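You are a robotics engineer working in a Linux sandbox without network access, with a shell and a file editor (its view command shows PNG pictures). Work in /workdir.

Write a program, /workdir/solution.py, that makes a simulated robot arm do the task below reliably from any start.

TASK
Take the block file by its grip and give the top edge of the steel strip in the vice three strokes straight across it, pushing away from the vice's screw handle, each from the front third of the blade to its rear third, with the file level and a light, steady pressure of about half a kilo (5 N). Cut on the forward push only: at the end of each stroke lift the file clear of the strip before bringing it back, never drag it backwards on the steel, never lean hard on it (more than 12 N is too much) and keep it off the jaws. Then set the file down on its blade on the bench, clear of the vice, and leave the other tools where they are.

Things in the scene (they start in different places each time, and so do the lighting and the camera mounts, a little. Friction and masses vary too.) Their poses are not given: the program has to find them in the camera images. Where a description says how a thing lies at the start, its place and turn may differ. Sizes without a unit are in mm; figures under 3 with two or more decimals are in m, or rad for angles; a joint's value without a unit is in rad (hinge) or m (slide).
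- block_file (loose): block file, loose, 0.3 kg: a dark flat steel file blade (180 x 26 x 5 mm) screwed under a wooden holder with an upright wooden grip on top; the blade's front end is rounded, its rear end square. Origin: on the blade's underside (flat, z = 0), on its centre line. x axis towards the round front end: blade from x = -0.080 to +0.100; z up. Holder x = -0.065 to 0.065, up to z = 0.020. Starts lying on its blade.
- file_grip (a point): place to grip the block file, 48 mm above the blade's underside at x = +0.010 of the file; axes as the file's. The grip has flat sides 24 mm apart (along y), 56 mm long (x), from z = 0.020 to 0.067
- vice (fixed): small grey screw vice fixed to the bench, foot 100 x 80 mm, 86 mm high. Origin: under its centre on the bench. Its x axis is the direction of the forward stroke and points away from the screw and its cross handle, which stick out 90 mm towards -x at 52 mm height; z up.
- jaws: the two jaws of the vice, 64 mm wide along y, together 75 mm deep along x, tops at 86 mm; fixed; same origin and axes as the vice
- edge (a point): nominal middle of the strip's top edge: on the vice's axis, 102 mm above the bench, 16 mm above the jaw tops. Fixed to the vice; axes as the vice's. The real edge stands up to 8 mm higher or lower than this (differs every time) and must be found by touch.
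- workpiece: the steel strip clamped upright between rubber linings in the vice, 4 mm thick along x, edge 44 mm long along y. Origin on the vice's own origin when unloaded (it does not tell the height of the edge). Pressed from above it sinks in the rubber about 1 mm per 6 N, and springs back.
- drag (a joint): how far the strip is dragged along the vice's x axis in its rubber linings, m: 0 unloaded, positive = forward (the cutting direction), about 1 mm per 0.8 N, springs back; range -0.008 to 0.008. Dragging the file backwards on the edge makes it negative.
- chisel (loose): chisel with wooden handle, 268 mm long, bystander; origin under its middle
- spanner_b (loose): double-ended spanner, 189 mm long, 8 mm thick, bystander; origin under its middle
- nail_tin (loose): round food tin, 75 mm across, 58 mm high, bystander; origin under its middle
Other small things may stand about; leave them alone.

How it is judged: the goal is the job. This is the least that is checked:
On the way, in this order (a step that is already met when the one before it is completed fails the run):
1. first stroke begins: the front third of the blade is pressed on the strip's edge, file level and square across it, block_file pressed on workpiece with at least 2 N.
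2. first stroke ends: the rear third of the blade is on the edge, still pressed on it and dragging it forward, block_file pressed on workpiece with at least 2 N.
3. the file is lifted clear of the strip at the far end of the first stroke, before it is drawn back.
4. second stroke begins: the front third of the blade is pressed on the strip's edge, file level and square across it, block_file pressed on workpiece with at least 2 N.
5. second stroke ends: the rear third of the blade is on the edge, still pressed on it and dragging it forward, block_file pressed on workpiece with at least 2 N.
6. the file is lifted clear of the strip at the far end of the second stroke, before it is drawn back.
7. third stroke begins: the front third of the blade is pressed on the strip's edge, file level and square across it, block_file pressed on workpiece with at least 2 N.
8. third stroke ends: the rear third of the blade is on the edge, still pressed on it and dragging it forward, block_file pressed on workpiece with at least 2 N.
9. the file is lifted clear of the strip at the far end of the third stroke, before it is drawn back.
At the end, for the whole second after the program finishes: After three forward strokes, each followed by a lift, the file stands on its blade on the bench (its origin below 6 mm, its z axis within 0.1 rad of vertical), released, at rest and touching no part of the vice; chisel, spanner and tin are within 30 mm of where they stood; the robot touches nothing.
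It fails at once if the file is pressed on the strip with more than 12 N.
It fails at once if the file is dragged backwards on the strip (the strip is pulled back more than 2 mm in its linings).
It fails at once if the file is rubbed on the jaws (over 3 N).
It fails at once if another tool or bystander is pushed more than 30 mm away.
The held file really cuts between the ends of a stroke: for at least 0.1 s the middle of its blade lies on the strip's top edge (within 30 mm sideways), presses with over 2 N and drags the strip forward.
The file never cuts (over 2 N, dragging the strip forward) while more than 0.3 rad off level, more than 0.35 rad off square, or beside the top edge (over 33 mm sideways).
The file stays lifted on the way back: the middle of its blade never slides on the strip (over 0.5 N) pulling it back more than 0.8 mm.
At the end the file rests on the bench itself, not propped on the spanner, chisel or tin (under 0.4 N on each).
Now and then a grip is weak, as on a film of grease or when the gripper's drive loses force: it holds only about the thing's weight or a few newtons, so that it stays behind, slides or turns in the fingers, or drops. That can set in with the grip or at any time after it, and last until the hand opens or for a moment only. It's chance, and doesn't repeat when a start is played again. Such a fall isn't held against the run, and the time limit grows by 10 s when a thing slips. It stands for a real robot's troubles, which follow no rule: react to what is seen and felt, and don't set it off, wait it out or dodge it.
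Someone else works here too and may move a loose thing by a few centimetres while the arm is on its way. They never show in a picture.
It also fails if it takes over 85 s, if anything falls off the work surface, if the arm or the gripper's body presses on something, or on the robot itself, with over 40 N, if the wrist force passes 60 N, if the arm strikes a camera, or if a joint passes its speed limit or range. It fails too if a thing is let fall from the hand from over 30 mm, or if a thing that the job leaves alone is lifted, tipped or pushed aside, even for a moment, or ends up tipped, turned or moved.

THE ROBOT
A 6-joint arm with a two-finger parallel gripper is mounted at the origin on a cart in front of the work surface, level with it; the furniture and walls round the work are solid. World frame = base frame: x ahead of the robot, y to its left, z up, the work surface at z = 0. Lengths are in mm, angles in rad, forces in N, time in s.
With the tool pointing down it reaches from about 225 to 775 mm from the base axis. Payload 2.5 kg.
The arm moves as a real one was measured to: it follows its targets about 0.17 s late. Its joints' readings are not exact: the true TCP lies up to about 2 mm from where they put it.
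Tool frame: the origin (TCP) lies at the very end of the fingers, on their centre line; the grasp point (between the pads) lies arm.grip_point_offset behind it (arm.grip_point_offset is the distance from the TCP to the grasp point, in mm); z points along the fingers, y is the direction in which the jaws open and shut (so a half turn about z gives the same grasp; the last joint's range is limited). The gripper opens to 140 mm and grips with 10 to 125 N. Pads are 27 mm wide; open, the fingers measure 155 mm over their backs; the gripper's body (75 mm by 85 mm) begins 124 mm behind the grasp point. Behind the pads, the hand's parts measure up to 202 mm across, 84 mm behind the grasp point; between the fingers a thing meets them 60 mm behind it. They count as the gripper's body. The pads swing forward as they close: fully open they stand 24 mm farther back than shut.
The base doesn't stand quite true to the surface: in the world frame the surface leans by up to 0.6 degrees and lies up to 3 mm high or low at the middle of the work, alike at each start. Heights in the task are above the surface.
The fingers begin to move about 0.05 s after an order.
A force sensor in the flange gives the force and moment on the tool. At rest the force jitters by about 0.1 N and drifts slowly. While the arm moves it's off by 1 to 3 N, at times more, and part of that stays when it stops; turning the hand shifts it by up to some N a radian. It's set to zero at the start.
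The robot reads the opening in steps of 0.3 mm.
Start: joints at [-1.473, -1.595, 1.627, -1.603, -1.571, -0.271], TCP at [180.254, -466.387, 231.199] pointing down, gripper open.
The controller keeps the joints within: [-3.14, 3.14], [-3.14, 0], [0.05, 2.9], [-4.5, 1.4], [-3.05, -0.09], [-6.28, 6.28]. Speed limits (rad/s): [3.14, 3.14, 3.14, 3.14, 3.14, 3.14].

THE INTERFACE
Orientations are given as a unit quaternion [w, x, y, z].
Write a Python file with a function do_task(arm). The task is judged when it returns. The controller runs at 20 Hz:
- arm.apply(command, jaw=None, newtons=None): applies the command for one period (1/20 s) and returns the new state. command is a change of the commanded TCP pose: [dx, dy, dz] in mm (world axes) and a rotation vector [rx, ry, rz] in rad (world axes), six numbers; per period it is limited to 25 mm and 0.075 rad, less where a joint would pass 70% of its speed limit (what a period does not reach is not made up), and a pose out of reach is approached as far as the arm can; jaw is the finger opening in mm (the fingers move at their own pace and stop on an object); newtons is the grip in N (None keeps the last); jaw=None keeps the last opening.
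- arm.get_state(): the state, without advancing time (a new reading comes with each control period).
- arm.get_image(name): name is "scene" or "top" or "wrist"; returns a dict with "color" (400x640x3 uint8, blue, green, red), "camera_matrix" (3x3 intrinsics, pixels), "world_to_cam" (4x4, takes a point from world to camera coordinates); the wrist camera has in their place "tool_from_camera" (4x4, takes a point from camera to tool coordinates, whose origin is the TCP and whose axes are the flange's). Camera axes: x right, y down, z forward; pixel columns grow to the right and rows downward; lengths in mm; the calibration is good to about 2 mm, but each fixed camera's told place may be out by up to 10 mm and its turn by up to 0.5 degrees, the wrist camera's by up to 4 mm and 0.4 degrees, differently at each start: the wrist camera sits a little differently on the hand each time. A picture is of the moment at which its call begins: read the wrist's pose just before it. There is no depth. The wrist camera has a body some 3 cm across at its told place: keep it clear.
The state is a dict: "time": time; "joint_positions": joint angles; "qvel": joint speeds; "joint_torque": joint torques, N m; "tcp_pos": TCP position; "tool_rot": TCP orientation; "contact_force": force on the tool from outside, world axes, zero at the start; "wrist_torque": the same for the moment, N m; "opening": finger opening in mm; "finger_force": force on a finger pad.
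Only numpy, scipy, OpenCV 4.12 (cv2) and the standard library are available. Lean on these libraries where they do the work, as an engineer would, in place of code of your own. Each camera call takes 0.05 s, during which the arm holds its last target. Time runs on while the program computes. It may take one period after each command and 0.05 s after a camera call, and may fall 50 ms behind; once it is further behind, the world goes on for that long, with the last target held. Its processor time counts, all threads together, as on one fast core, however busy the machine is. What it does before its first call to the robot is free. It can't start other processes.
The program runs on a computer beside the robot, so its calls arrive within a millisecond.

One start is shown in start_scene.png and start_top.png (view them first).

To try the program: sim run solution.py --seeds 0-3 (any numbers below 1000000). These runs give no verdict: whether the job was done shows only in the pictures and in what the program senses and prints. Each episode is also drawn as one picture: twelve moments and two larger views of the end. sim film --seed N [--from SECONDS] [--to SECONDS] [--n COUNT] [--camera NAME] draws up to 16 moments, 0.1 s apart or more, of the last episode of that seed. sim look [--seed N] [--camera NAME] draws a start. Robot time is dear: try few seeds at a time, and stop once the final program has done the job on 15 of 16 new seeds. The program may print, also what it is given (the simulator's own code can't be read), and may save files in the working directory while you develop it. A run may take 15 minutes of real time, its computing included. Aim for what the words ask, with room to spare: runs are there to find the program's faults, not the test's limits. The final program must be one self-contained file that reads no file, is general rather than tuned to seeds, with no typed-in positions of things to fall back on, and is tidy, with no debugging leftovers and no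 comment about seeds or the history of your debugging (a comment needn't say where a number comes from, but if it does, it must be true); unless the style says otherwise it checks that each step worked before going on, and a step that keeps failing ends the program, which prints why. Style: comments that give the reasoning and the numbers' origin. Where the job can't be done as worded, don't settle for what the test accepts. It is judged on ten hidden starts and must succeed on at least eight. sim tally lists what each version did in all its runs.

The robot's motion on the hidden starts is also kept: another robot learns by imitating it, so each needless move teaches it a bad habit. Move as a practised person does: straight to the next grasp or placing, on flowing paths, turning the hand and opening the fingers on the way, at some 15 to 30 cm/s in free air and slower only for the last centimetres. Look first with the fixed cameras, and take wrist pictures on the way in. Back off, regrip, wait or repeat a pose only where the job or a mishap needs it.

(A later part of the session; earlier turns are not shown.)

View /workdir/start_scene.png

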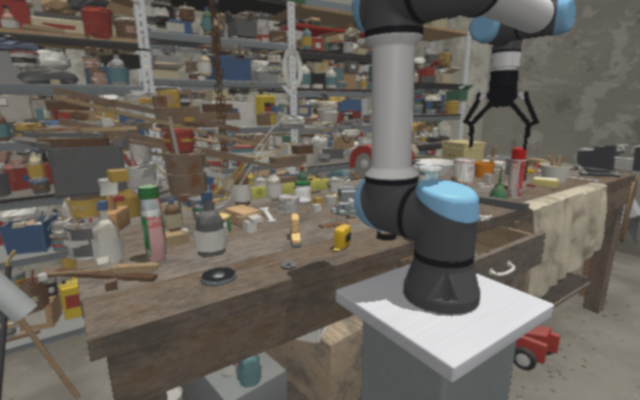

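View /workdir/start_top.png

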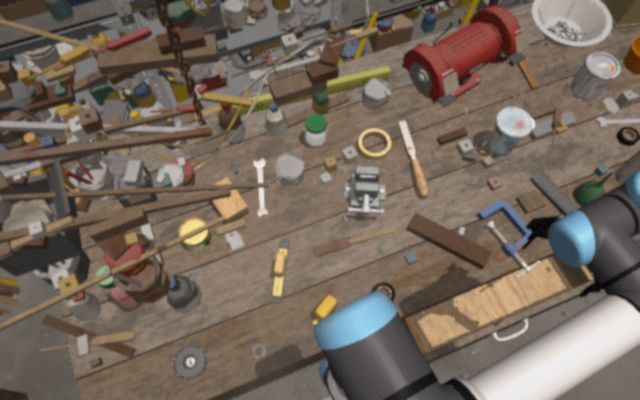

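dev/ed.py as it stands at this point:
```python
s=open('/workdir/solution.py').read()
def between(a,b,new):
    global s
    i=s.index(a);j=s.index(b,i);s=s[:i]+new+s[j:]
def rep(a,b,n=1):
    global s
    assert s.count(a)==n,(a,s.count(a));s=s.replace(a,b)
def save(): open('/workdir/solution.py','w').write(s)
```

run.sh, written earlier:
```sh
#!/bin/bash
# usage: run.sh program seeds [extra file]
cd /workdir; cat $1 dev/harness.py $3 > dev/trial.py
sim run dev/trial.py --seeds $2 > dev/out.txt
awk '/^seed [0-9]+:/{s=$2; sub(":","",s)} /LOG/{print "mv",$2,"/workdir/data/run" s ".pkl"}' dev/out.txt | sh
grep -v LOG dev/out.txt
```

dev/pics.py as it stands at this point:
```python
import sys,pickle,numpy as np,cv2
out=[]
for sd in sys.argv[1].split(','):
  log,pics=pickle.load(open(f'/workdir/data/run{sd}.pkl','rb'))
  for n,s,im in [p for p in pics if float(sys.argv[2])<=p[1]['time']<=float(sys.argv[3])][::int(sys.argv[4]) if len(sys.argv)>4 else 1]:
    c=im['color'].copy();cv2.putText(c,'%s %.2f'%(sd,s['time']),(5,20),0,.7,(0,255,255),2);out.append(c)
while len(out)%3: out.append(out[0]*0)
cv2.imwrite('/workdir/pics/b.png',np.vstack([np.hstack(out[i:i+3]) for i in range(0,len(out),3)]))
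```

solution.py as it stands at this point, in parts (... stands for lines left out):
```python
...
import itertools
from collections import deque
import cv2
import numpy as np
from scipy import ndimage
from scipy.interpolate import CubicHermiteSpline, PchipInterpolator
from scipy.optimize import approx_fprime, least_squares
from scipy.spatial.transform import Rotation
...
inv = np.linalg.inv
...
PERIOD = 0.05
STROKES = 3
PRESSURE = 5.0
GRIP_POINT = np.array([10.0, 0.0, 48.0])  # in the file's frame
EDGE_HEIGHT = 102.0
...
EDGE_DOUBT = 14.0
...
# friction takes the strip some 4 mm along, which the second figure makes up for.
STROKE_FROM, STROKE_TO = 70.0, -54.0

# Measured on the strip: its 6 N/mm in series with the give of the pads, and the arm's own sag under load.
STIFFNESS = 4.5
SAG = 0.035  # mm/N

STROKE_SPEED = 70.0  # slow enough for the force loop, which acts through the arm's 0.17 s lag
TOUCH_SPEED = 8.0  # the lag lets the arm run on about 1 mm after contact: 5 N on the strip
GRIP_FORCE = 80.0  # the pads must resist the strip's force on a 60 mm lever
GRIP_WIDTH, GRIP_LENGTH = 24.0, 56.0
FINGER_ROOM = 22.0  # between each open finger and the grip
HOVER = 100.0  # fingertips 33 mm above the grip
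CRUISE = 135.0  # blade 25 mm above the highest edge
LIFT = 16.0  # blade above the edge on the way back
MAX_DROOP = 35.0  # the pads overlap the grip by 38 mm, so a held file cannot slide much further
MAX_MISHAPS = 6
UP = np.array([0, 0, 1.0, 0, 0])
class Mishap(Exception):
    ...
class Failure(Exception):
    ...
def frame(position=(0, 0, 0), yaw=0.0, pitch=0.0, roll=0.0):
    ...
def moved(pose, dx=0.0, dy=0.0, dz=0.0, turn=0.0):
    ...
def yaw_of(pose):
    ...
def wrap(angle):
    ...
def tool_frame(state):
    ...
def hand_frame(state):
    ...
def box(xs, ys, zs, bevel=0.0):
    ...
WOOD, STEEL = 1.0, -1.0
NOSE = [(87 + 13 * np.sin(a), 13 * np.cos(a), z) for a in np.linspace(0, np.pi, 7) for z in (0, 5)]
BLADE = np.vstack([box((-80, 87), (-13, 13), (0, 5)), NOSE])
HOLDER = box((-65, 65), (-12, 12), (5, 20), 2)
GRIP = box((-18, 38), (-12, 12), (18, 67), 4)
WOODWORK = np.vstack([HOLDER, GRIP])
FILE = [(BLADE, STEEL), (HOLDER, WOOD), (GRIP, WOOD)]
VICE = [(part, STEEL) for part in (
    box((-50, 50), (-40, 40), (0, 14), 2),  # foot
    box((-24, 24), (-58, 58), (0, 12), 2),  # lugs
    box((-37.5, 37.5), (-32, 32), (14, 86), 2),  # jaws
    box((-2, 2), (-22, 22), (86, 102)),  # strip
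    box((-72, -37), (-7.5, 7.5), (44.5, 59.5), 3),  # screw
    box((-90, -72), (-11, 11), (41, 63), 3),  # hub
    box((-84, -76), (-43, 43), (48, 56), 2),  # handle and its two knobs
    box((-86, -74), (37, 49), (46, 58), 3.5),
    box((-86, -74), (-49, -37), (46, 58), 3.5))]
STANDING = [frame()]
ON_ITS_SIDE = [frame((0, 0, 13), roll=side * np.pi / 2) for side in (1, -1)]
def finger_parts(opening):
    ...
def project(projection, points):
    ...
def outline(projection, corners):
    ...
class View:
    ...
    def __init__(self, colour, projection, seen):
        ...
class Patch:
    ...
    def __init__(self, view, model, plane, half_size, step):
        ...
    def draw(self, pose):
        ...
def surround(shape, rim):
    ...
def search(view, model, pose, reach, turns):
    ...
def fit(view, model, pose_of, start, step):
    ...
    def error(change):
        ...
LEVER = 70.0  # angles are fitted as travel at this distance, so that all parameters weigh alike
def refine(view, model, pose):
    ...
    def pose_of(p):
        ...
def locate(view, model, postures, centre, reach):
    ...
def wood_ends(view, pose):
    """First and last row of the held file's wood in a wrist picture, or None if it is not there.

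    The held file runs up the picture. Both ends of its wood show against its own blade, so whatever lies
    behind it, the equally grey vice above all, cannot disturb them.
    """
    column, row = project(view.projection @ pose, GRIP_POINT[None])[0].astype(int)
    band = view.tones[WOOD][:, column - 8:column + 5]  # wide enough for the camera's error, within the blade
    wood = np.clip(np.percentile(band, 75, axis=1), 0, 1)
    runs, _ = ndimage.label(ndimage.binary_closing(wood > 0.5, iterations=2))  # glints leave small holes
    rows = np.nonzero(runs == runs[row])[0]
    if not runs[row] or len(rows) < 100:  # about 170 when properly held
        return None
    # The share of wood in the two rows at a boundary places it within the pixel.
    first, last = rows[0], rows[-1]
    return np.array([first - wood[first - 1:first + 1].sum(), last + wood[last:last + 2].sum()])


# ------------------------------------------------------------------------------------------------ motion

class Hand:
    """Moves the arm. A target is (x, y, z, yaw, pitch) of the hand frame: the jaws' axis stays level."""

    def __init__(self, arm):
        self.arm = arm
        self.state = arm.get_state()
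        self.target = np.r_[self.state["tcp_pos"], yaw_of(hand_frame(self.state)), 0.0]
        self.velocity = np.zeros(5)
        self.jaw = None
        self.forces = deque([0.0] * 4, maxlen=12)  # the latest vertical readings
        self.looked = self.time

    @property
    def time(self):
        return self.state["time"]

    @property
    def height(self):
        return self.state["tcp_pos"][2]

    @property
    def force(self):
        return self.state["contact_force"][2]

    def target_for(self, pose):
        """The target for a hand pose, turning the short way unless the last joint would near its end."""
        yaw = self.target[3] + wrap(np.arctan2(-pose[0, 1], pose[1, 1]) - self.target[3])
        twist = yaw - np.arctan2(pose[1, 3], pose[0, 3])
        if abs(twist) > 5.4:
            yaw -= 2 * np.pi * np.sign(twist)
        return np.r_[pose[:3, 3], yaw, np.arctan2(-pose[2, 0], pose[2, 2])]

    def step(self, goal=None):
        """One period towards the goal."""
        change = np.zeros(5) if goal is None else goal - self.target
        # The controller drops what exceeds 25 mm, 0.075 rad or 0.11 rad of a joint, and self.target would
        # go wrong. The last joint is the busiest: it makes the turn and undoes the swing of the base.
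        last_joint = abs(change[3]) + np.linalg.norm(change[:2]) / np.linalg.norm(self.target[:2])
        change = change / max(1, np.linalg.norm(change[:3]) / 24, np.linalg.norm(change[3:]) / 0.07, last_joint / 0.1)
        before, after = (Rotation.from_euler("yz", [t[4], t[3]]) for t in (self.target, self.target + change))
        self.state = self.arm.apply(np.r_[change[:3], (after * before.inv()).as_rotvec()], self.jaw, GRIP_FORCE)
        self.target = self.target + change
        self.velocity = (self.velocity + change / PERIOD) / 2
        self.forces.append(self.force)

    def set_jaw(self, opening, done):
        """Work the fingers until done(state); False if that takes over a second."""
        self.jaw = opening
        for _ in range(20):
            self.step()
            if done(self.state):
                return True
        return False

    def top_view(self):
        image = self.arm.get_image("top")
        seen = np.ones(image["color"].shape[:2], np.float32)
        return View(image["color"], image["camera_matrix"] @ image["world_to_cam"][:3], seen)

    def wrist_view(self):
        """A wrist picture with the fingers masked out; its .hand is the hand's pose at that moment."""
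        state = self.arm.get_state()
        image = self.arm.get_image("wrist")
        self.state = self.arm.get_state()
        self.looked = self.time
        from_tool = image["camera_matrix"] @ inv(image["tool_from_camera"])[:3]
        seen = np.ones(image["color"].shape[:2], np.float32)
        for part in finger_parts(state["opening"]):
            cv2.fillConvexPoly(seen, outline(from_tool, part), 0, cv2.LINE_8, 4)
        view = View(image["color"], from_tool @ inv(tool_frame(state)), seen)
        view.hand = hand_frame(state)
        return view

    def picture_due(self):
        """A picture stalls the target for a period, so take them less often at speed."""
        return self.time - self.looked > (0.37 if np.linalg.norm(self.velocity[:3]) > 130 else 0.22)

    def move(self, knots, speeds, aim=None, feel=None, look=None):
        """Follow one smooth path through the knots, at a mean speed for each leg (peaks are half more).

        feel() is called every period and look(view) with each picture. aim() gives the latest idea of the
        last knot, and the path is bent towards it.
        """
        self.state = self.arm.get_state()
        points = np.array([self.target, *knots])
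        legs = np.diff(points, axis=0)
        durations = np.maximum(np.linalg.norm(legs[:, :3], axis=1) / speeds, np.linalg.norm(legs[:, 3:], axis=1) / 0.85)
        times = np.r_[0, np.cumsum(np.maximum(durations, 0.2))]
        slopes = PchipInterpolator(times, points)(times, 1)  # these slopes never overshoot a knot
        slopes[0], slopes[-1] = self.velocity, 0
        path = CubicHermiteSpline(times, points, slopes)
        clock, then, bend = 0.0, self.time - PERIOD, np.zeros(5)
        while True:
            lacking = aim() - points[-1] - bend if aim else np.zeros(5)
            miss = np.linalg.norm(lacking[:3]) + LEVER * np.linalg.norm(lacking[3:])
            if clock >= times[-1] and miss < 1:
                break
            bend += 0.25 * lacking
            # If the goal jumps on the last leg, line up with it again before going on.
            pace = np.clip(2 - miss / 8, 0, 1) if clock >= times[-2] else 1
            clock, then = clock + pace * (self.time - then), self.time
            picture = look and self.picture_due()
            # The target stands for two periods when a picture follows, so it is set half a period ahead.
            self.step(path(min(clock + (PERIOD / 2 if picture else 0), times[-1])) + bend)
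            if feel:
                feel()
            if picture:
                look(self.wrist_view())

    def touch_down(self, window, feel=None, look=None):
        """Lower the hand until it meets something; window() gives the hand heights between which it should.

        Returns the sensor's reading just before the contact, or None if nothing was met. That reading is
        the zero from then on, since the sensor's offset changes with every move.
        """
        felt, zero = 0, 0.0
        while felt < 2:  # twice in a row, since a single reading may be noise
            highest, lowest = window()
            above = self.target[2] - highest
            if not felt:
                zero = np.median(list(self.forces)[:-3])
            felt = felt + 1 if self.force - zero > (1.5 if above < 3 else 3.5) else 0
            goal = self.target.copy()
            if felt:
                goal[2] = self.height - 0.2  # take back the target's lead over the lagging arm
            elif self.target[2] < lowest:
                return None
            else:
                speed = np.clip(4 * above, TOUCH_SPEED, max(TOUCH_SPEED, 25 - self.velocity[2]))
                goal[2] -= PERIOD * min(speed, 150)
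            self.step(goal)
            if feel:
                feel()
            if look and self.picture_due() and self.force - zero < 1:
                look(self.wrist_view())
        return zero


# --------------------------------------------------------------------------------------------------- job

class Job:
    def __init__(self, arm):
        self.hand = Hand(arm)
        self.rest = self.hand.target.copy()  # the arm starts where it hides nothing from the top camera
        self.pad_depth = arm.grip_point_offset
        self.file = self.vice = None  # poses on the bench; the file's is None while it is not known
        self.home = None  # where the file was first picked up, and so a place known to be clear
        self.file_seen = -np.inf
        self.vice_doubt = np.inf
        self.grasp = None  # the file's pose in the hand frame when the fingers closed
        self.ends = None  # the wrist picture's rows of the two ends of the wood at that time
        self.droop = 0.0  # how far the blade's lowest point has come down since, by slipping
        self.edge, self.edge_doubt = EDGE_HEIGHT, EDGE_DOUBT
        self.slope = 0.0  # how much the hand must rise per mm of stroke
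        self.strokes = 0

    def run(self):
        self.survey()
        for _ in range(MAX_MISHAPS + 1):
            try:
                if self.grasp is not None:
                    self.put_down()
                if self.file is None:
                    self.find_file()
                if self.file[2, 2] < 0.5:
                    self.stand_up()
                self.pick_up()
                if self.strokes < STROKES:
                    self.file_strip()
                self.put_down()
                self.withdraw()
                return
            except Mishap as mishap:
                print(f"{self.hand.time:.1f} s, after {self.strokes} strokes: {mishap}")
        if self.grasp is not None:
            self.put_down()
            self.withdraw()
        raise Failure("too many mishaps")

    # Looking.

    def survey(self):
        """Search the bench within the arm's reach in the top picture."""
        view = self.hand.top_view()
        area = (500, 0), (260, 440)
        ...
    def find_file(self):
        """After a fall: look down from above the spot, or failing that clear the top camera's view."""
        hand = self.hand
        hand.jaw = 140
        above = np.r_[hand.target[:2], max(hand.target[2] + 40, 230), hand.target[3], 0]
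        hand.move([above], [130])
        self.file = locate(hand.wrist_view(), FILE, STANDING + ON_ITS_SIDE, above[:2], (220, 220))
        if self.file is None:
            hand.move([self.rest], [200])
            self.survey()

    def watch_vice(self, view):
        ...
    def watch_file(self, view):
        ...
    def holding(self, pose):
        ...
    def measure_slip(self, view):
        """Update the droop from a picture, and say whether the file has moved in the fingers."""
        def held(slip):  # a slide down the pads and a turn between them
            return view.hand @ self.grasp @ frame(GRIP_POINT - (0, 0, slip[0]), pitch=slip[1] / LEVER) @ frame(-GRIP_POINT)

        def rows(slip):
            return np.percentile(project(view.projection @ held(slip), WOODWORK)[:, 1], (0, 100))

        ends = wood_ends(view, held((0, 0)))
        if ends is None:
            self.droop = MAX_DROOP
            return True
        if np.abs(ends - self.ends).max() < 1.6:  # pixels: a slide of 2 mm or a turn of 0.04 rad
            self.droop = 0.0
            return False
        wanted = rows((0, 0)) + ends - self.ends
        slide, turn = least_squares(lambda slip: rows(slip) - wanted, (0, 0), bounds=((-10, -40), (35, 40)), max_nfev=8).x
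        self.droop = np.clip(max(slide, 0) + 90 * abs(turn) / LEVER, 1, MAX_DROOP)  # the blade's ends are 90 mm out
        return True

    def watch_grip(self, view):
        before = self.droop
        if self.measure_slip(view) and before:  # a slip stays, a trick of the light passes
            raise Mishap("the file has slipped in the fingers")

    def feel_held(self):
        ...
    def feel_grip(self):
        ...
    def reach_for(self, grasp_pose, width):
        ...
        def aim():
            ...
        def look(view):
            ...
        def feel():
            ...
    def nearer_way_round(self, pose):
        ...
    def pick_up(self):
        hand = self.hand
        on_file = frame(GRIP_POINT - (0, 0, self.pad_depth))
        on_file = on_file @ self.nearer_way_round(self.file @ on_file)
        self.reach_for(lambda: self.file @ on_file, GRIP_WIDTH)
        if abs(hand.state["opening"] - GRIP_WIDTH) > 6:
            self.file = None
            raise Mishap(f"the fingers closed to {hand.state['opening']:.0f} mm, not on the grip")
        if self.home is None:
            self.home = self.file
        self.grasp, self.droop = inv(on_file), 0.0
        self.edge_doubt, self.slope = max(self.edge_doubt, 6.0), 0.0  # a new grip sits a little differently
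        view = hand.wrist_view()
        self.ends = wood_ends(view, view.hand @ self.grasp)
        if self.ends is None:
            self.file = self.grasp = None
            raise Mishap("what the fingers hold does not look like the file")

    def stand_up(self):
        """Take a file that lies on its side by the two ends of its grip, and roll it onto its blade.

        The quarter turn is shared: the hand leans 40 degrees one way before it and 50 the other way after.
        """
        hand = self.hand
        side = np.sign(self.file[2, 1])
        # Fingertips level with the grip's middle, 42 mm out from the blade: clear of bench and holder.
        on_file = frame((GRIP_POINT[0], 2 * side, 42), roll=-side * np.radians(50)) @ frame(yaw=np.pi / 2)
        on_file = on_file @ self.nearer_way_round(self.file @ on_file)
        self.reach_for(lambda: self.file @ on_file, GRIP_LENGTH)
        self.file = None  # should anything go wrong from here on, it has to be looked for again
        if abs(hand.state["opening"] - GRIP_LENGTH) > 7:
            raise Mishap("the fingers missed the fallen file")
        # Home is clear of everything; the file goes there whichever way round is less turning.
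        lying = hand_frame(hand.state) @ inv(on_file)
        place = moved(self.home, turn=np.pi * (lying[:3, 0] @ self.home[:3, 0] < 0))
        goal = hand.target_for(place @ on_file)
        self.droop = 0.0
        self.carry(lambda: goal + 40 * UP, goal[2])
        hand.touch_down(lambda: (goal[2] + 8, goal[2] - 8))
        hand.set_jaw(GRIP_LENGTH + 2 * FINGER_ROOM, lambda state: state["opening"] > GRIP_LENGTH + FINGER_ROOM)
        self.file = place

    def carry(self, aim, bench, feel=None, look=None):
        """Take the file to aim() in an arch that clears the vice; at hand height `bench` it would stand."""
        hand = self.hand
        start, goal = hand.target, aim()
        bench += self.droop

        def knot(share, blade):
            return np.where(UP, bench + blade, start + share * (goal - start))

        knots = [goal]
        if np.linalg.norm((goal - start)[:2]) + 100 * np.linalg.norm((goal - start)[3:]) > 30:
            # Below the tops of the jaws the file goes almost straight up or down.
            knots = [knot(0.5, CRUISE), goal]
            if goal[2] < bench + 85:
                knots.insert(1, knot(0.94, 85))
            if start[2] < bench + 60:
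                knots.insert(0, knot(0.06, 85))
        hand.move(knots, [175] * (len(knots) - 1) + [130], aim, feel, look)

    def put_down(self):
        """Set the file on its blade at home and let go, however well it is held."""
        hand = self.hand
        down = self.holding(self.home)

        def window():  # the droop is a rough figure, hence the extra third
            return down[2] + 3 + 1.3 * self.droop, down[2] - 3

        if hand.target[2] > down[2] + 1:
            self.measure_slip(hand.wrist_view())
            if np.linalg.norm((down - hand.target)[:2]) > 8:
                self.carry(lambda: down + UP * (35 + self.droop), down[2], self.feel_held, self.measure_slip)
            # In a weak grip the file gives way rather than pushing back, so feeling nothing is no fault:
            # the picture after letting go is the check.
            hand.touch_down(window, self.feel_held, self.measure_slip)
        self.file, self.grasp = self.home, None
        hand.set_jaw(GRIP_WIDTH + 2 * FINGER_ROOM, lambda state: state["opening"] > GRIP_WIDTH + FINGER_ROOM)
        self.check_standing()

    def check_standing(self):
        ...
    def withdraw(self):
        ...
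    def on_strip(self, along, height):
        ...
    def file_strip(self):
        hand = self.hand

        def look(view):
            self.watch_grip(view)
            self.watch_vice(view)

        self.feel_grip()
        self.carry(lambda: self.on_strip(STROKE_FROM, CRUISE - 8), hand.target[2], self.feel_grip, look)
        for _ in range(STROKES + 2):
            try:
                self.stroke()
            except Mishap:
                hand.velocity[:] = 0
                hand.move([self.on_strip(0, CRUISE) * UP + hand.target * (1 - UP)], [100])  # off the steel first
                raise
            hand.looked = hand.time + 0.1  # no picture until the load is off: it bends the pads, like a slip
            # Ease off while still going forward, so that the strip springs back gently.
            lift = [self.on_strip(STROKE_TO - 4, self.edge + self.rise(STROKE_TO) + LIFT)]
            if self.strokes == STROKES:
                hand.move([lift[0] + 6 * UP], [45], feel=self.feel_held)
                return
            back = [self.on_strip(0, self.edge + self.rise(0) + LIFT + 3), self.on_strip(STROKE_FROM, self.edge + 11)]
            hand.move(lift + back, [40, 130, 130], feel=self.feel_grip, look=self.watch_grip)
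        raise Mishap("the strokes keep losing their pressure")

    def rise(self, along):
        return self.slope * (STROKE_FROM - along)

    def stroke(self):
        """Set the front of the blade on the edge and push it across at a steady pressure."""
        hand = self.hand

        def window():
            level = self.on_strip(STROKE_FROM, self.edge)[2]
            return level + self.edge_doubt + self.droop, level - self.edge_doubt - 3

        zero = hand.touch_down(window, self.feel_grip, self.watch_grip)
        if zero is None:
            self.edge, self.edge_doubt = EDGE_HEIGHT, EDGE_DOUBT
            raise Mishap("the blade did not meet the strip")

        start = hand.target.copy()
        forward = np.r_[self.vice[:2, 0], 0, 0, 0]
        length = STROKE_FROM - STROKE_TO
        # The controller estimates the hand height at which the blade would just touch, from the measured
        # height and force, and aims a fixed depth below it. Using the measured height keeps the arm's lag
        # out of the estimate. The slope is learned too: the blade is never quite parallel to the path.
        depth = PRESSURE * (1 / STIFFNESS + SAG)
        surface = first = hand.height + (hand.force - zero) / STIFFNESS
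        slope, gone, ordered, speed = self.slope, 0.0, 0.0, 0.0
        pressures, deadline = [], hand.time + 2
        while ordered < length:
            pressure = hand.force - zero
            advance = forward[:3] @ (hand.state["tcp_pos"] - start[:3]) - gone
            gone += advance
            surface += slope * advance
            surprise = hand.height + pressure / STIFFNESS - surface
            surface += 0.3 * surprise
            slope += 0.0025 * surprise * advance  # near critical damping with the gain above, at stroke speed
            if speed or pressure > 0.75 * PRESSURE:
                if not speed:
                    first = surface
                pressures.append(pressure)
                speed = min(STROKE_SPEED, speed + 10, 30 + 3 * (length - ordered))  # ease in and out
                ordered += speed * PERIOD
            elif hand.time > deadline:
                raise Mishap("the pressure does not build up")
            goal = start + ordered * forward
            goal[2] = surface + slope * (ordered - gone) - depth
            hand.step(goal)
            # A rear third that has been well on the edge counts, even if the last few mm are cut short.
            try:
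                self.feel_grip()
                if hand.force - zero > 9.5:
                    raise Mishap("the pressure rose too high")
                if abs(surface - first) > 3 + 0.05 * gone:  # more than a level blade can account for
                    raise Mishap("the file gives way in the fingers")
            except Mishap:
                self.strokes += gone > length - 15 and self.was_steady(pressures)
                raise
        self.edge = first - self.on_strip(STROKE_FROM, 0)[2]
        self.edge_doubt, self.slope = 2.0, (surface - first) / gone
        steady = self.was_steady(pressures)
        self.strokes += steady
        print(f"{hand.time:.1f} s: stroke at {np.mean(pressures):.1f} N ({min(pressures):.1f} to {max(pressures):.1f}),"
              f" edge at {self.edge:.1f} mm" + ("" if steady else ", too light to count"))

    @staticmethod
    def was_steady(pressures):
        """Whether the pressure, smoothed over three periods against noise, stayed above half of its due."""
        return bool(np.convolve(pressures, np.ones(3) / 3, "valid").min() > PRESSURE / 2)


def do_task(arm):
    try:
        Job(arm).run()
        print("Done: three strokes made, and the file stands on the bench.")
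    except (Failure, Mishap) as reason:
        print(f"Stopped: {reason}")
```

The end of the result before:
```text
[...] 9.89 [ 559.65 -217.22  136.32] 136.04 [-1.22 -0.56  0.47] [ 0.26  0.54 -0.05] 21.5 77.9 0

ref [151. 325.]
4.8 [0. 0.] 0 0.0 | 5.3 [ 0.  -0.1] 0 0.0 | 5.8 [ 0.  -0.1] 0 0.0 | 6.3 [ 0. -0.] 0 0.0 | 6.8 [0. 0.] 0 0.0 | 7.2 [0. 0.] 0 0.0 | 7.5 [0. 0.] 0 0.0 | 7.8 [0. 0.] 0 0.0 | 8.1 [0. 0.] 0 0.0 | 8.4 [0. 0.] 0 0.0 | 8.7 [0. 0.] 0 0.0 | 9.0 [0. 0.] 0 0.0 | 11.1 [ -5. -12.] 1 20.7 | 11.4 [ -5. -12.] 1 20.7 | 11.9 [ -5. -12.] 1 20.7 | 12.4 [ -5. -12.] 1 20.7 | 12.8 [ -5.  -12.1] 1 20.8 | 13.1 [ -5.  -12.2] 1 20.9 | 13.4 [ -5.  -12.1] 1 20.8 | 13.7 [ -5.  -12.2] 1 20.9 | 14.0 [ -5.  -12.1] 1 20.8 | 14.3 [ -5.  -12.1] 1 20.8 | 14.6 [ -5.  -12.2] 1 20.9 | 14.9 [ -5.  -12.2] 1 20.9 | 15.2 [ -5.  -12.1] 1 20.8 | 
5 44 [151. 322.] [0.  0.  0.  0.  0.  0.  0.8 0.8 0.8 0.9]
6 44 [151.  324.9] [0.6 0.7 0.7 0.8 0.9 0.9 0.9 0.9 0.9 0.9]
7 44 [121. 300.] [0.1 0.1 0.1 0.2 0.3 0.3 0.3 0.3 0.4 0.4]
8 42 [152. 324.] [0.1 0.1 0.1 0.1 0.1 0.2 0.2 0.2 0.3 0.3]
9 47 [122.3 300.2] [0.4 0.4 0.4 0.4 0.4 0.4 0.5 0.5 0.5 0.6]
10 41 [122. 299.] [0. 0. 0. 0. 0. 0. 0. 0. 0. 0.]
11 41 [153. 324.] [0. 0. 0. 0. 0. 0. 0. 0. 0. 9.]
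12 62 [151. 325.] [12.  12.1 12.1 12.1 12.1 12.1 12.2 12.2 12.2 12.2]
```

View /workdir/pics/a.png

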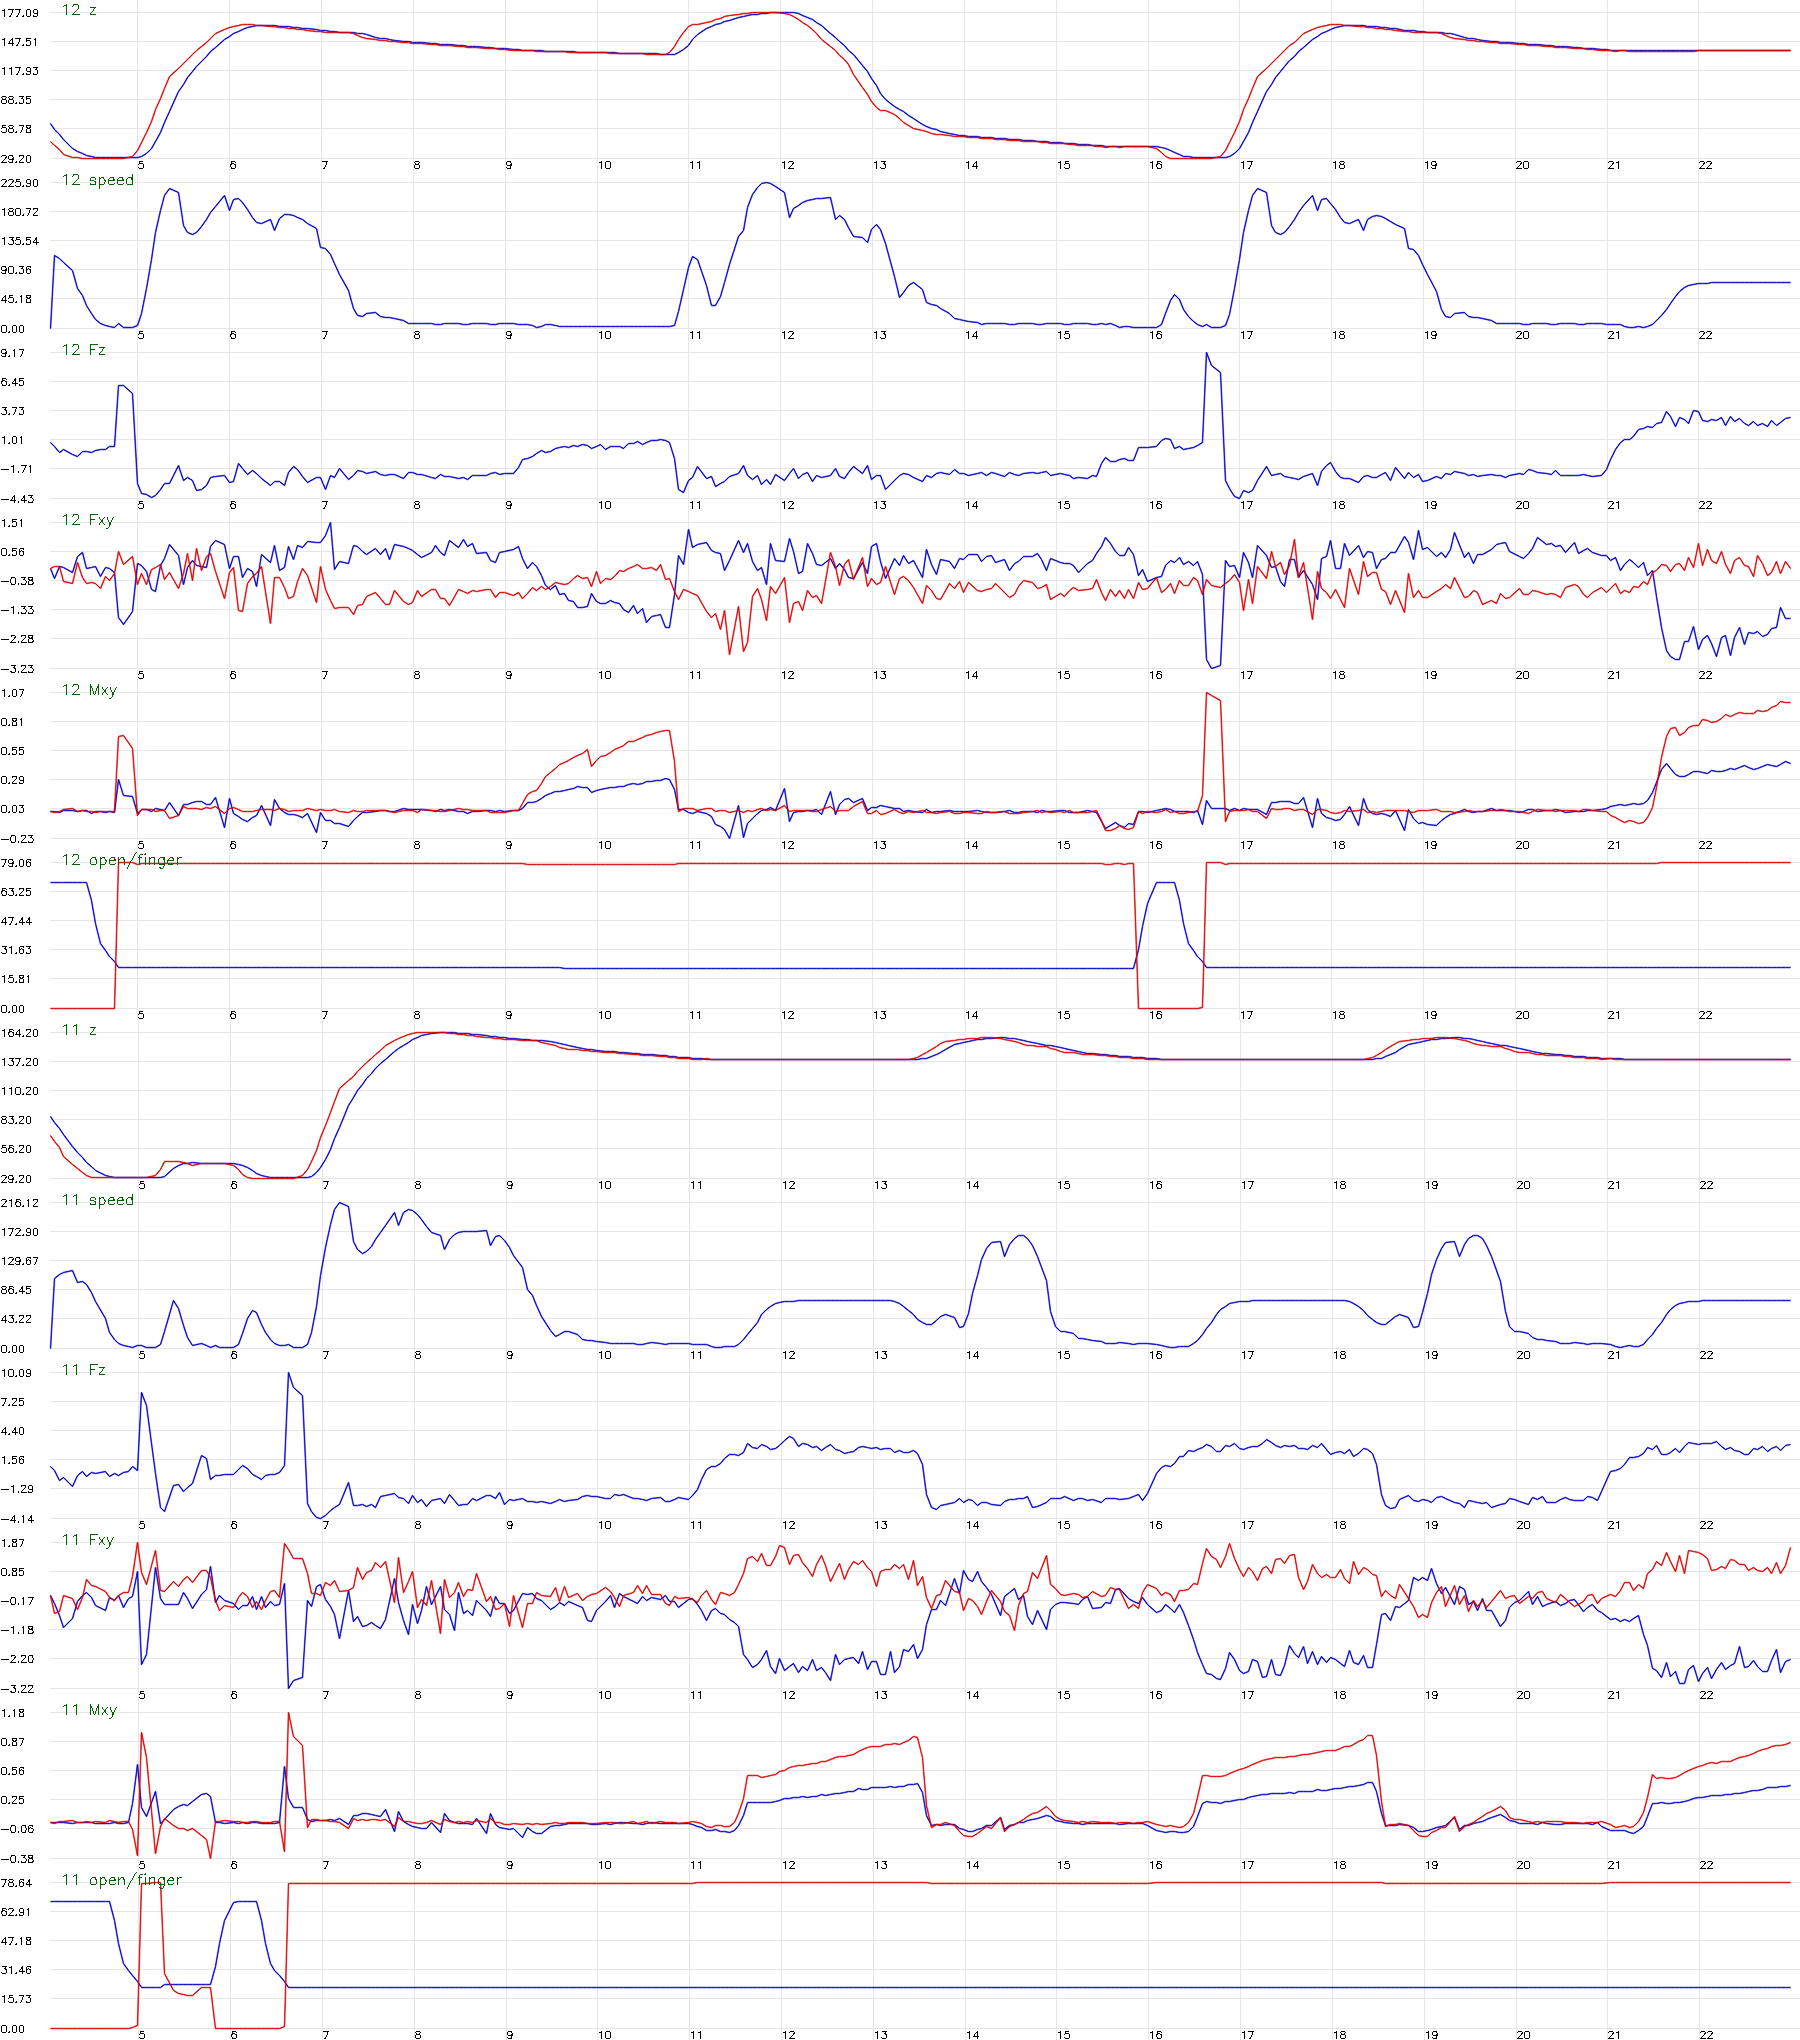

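```bash
cd /workdir; python3 - <<'E'
import sys;sys.path.insert(0,'dev')
from ed import *
between("        for _ in range(MAX_MISHAPS + 1):","    # Looking.",'''        mishaps = 0
        while mishaps <= MAX_MISHAPS:
            try:
                if self.grasp is None:
                    if self.file is None:
                        self.find_file()
                    if self.file[2, 2] < 0.5:
                        self.stand_up()
                    elif self.strokes == STROKES and np.linalg.norm((self.file - self.home)[:2, 3]) < 15:
                        return  # it slid out of the fingers just where it was to go
                    self.pick_up()
                    self.file_strip()
                self.put_down()
                if self.strokes == STROKES:
                    self.withdraw()
                    return
            except Mishap as mishap:
                mishaps += 1
                print(f"{self.hand.time:.1f} s, after {self.strokes} strokes: {mishap}")
        if self.grasp is not None:
            self.put_down()
            self.withdraw()
        raise Failure("too many mishaps")

''')
rep("        hand.jaw = 140\n","        hand.jaw = GRIP_WIDTH + 2 * FINGER_ROOM\n")
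rep('''        before = self.droop
        if self.measure_slip(view) and before:  # a slip stays, a trick of the light passes
''','''        if self.measure_slip(view):
''')
rep("np.clip(max(slide, 0) + 90 * abs(turn) / LEVER, 1, MAX_DROOP)","min(max(slide, 0) + 90 * abs(turn) / LEVER, MAX_DROOP)")
rep("self.edge_doubt + self.droop,","self.edge_doubt,")
rep("TOUCH_SPEED = 8.0  # the lag lets the arm run on about 1 mm after contact: 5 N on the strip","# The lag lets the arm run on for about 0.1 s after contact: some 5 N on the strip, 10 N on the hard bench.\nSTRIP_TOUCH_SPEED, BENCH_TOUCH_SPEED = 11.0, 6.0")
rep("def touch_down(self, window, feel","def touch_down(self, window, touch_speed, feel")
rep('''                speed = np.clip(4 * above, TOUCH_SPEED, max(TOUCH_SPEED, 25 - self.velocity[2]))
                goal[2] -= PERIOD * min(speed, 150)
''','''                # Gather speed smoothly, and lose it again in time for the window.
                goal[2] -= PERIOD * max(touch_speed, min(4 * above, 30 - self.velocity[2], 150))
''')
rep("goal[2] - 8))\n","goal[2] - 8), BENCH_TOUCH_SPEED)\n")
rep("touch_down(window, self.feel_held","touch_down(window, BENCH_TOUCH_SPEED, self.feel_held")
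rep("touch_down(window, self.feel_grip","touch_down(window, STRIP_TOUCH_SPEED, self.feel_grip")
rep("        self.file = place\n","        hand.move([hand.target + 60 * UP, np.r_[goal[:2], HOVER + 30, goal[3], 0]], [100, 100])\n        self.file = place\n")
rep("axis=1) / 0.85)","axis=1) / TURN_SPEED)")
rep("STROKE_SPEED = 70.0","TURN_SPEED = 0.95  # rad/s; with peaks half as high again, that is all the controller allows\nSTROKE_SPEED = 70.0")
between("        knots = [goal]\n","    def put_down",'''        legs = []  # knots with the speed to each
        if np.linalg.norm((goal - start)[:2]) + 100 * np.linalg.norm((goal - start)[3:]) > 30:
            # Below the tops of the jaws the file goes almost straight up or down, and off the strip quite so.
            if start[2] < bench + 60:
                legs.append((knot(0.06, 85), 175))
            elif start[2] < bench + CRUISE - 10 and np.linalg.norm(start[:2] - self.vice[:2, 3]) < 120:
                legs.append((knot(0, CRUISE - 5), 55))
            legs.append((knot(0.5, CRUISE), 185))
            if goal[2] < bench + 85:
                legs.append((knot(0.94, 85), 185))
        hand.move(*zip(*legs, (goal, 140)), aim, feel, look)

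''')
rep('''            self.measure_slip(hand.wrist_view())
            if np''','''            if hand.picture_due():
                self.measure_slip(hand.wrist_view())
            if np''')
rep("down[2] + 3 + 1.3","down[2] + 2 + 1.3")
between("        self.feel_grip()\n        self.carry(","    def rise(",'''        if self.strokes == STROKES:
            return
        self.feel_grip()
        self.carry(lambda: self.on_strip(STROKE_FROM, CRUISE - 8), hand.target[2], self.feel_grip, look)
        try:
            self.stroke()
            while self.strokes < STROKES:
                # Lift while still going forward, so that the strip springs back gently; only then draw back.
                hand.move([self.on_strip(STROKE_TO - 4, self.edge + self.rise(STROKE_TO) + LIFT),
                           self.on_strip(0, self.edge + self.rise(0) + LIFT + 3),
                           self.on_strip(STROKE_FROM, self.edge + LIFT - 5)],
                          [40, 140, 140], feel=self.feel_grip, look=self.watch_grip)
                self.stroke()
        except Mishap:
            hand.velocity[:] = 0
            hand.step(hand.target + 3 * UP)  # take the load off at once
            hand.looked = -np.inf
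            raise

''')
between("            # A rear third that","def do_task",'''            try:
                self.feel_grip()
                if hand.force - zero > 9.5:
                    raise Mishap("the pressure rose too high")
                # On grease the fingers feel nothing amiss, but the file turns away from the strip: the
                # pressure fails, or the hand sinks more than a level blade can account for.
                if (speed and np.mean(pressures[-3:]) < PRESSURE / 2) or abs(surface - first) > 2 + 0.04 * gone:
                    raise Mishap("the file gives way in the fingers")
            except Mishap:
                if gone > length - 18:  # well into the rear third already: the stroke counts
                    self.strokes += 1
                raise
        self.strokes += 1
        self.edge = first - self.on_strip(STROKE_FROM, 0)[2]
        self.edge_doubt, self.slope = 2.0, (surface - first) / gone
        hand.looked = hand.time + 0.1  # no picture until the load is off: it bends the pads, like a slip
        print(f"{hand.time:.1f} s: stroke {self.strokes} at {np.mean(pressures):.1f} N"
              f" ({min(pressures):.1f} to {max(pressures):.1f}), edge at {self.edge:.1f} mm")


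''')
save()
E
cat > dev/drop.py <<'E'
import os
def _fault(s,jaw,newtons):
    st=s.arm.get_state()
    if not hasattr(s,'t0') and st['finger_force']>50: s.t0=st['time']
    if hasattr(s,'t0') and DROP<st['time']-s.t0<DROP+.3: return 32,newtons
    return jaw,newtons
E
for a in "5 0.6" "6 1.4" "7 2.2" "8 7.5"; do set -- $a; (cat dev/drop.py; echo "DROP=$2") > dev/f.py; dev/run.sh solution.py $1 dev/f.py; done
```

```text
seed 5: ran (86.62 s, 0.72 s of it while the program computed)
  peaks (forces smoothed over 0.04 s; joint_speed as a share of its limit): {'wrist_N': 16.79, 'joint_speed': 0.67}
  printed:
    5.7 s, after 0 strokes: the grip has gone weak
    6.1 s, after 0 strokes: the file is out of the fingers
    20.4 s, after 0 strokes: the wrist camera does not show the file where it was expected
    40.8 s, after 0 strokes: the pressure does not build up
    53.8 s, after 0 strokes: the pressure does not build up
    66.8 s, after 0 strokes: the pressure does not build up
    79.8 s, after 0 strokes: the pressure does not build up
    Stopped: too many mishaps
seed 5 drawn, picture: /workdir/pics/film_32_5.png
1 run
seed 6: stopped at 11.07 s: the force at the wrist passed 60 N (11.07 s, 0.43 s of it while the program computed)
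  peaks (forces smoothed over 0.04 s; joint_speed as a share of its limit): {'wrist_N': 60.6, 'joint_speed': 0.68}
  printed:
    6.7 s, after 0 strokes: the grip has gone weak
    7.0 s, after 0 strokes: the file is out of the fingers
seed 6 drawn, picture: /workdir/pics/film_33_6.png
1 run
seed 7: stopped at 10.52 s: the force at the wrist passed 60 N (10.52 s, 0.39 s of it while the program computed)
  peaks (forces smoothed over 0.04 s; joint_speed as a share of its limit): {'wrist_N': 67.8, 'joint_speed': 0.56}
  printed:
    7.3 s, after 0 strokes: the grip has gone weak
    7.5 s, after 0 strokes: the file is out of the fingers
    10.4 s, after 0 strokes: the wrist camera does not show the file where it was expected
seed 7 drawn, picture: /workdir/pics/film_34_7.png
1 run
seed 8: ran (18.05 s, 0.65 s of it while the program computed)
  peaks (forces smoothed over 0.04 s; joint_speed as a share of its limit): {'wrist_N': 8.22, 'joint_speed': 0.27}; upsets: ['block_file was moved 16 mm at 2.8 s']
  printed:
    12.1 s: stroke 1 at 5.0 N (4.2 to 5.8), edge at 96.8 mm
    12.5 s, after 1 strokes: the grip has gone weak
    12.7 s, after 1 strokes: the file is out of the fingers
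    Stopped: the top camera does not show the file
seed 8 drawn, picture: /workdir/pics/film_35_8.png
1 run
```

View /workdir/pics/film_32_5.png

```bash
cd /workdir; python3 dev/pics.py 6,7,8 7.4 11 1 ; cp pics/b.png pics/c.png;  python3 - <<'E'
import pickle,cv2,numpy as np
out=[]
for sd,t0,t1,k in((5,6.2,21,3),(6,7.1,12,2),(7,7.6,12,3),(8,12.7,20,1)):
  log,pics=pickle.load(open(f'/workdir/data/run{sd}.pkl','rb'))
  for n,s,im in [p for p in pics if t0<=p[1]['time']<=t1][::k]:
    c=im['color'].copy();cv2.putText(c,'%s %.2f'%(sd,s['time']),(5,20),0,.7,(0,255,255),2);out.append(cv2.resize(c,None,fx=.75,fy=.75))
while len(out)%4: out.append(out[0]*0)
cv2.imwrite('/workdir/pics/b.png',np.vstack([np.hstack(out[i:i+4]) for i in range(0,len(out),4)]))
E
```

View /workdir/pics/b.png

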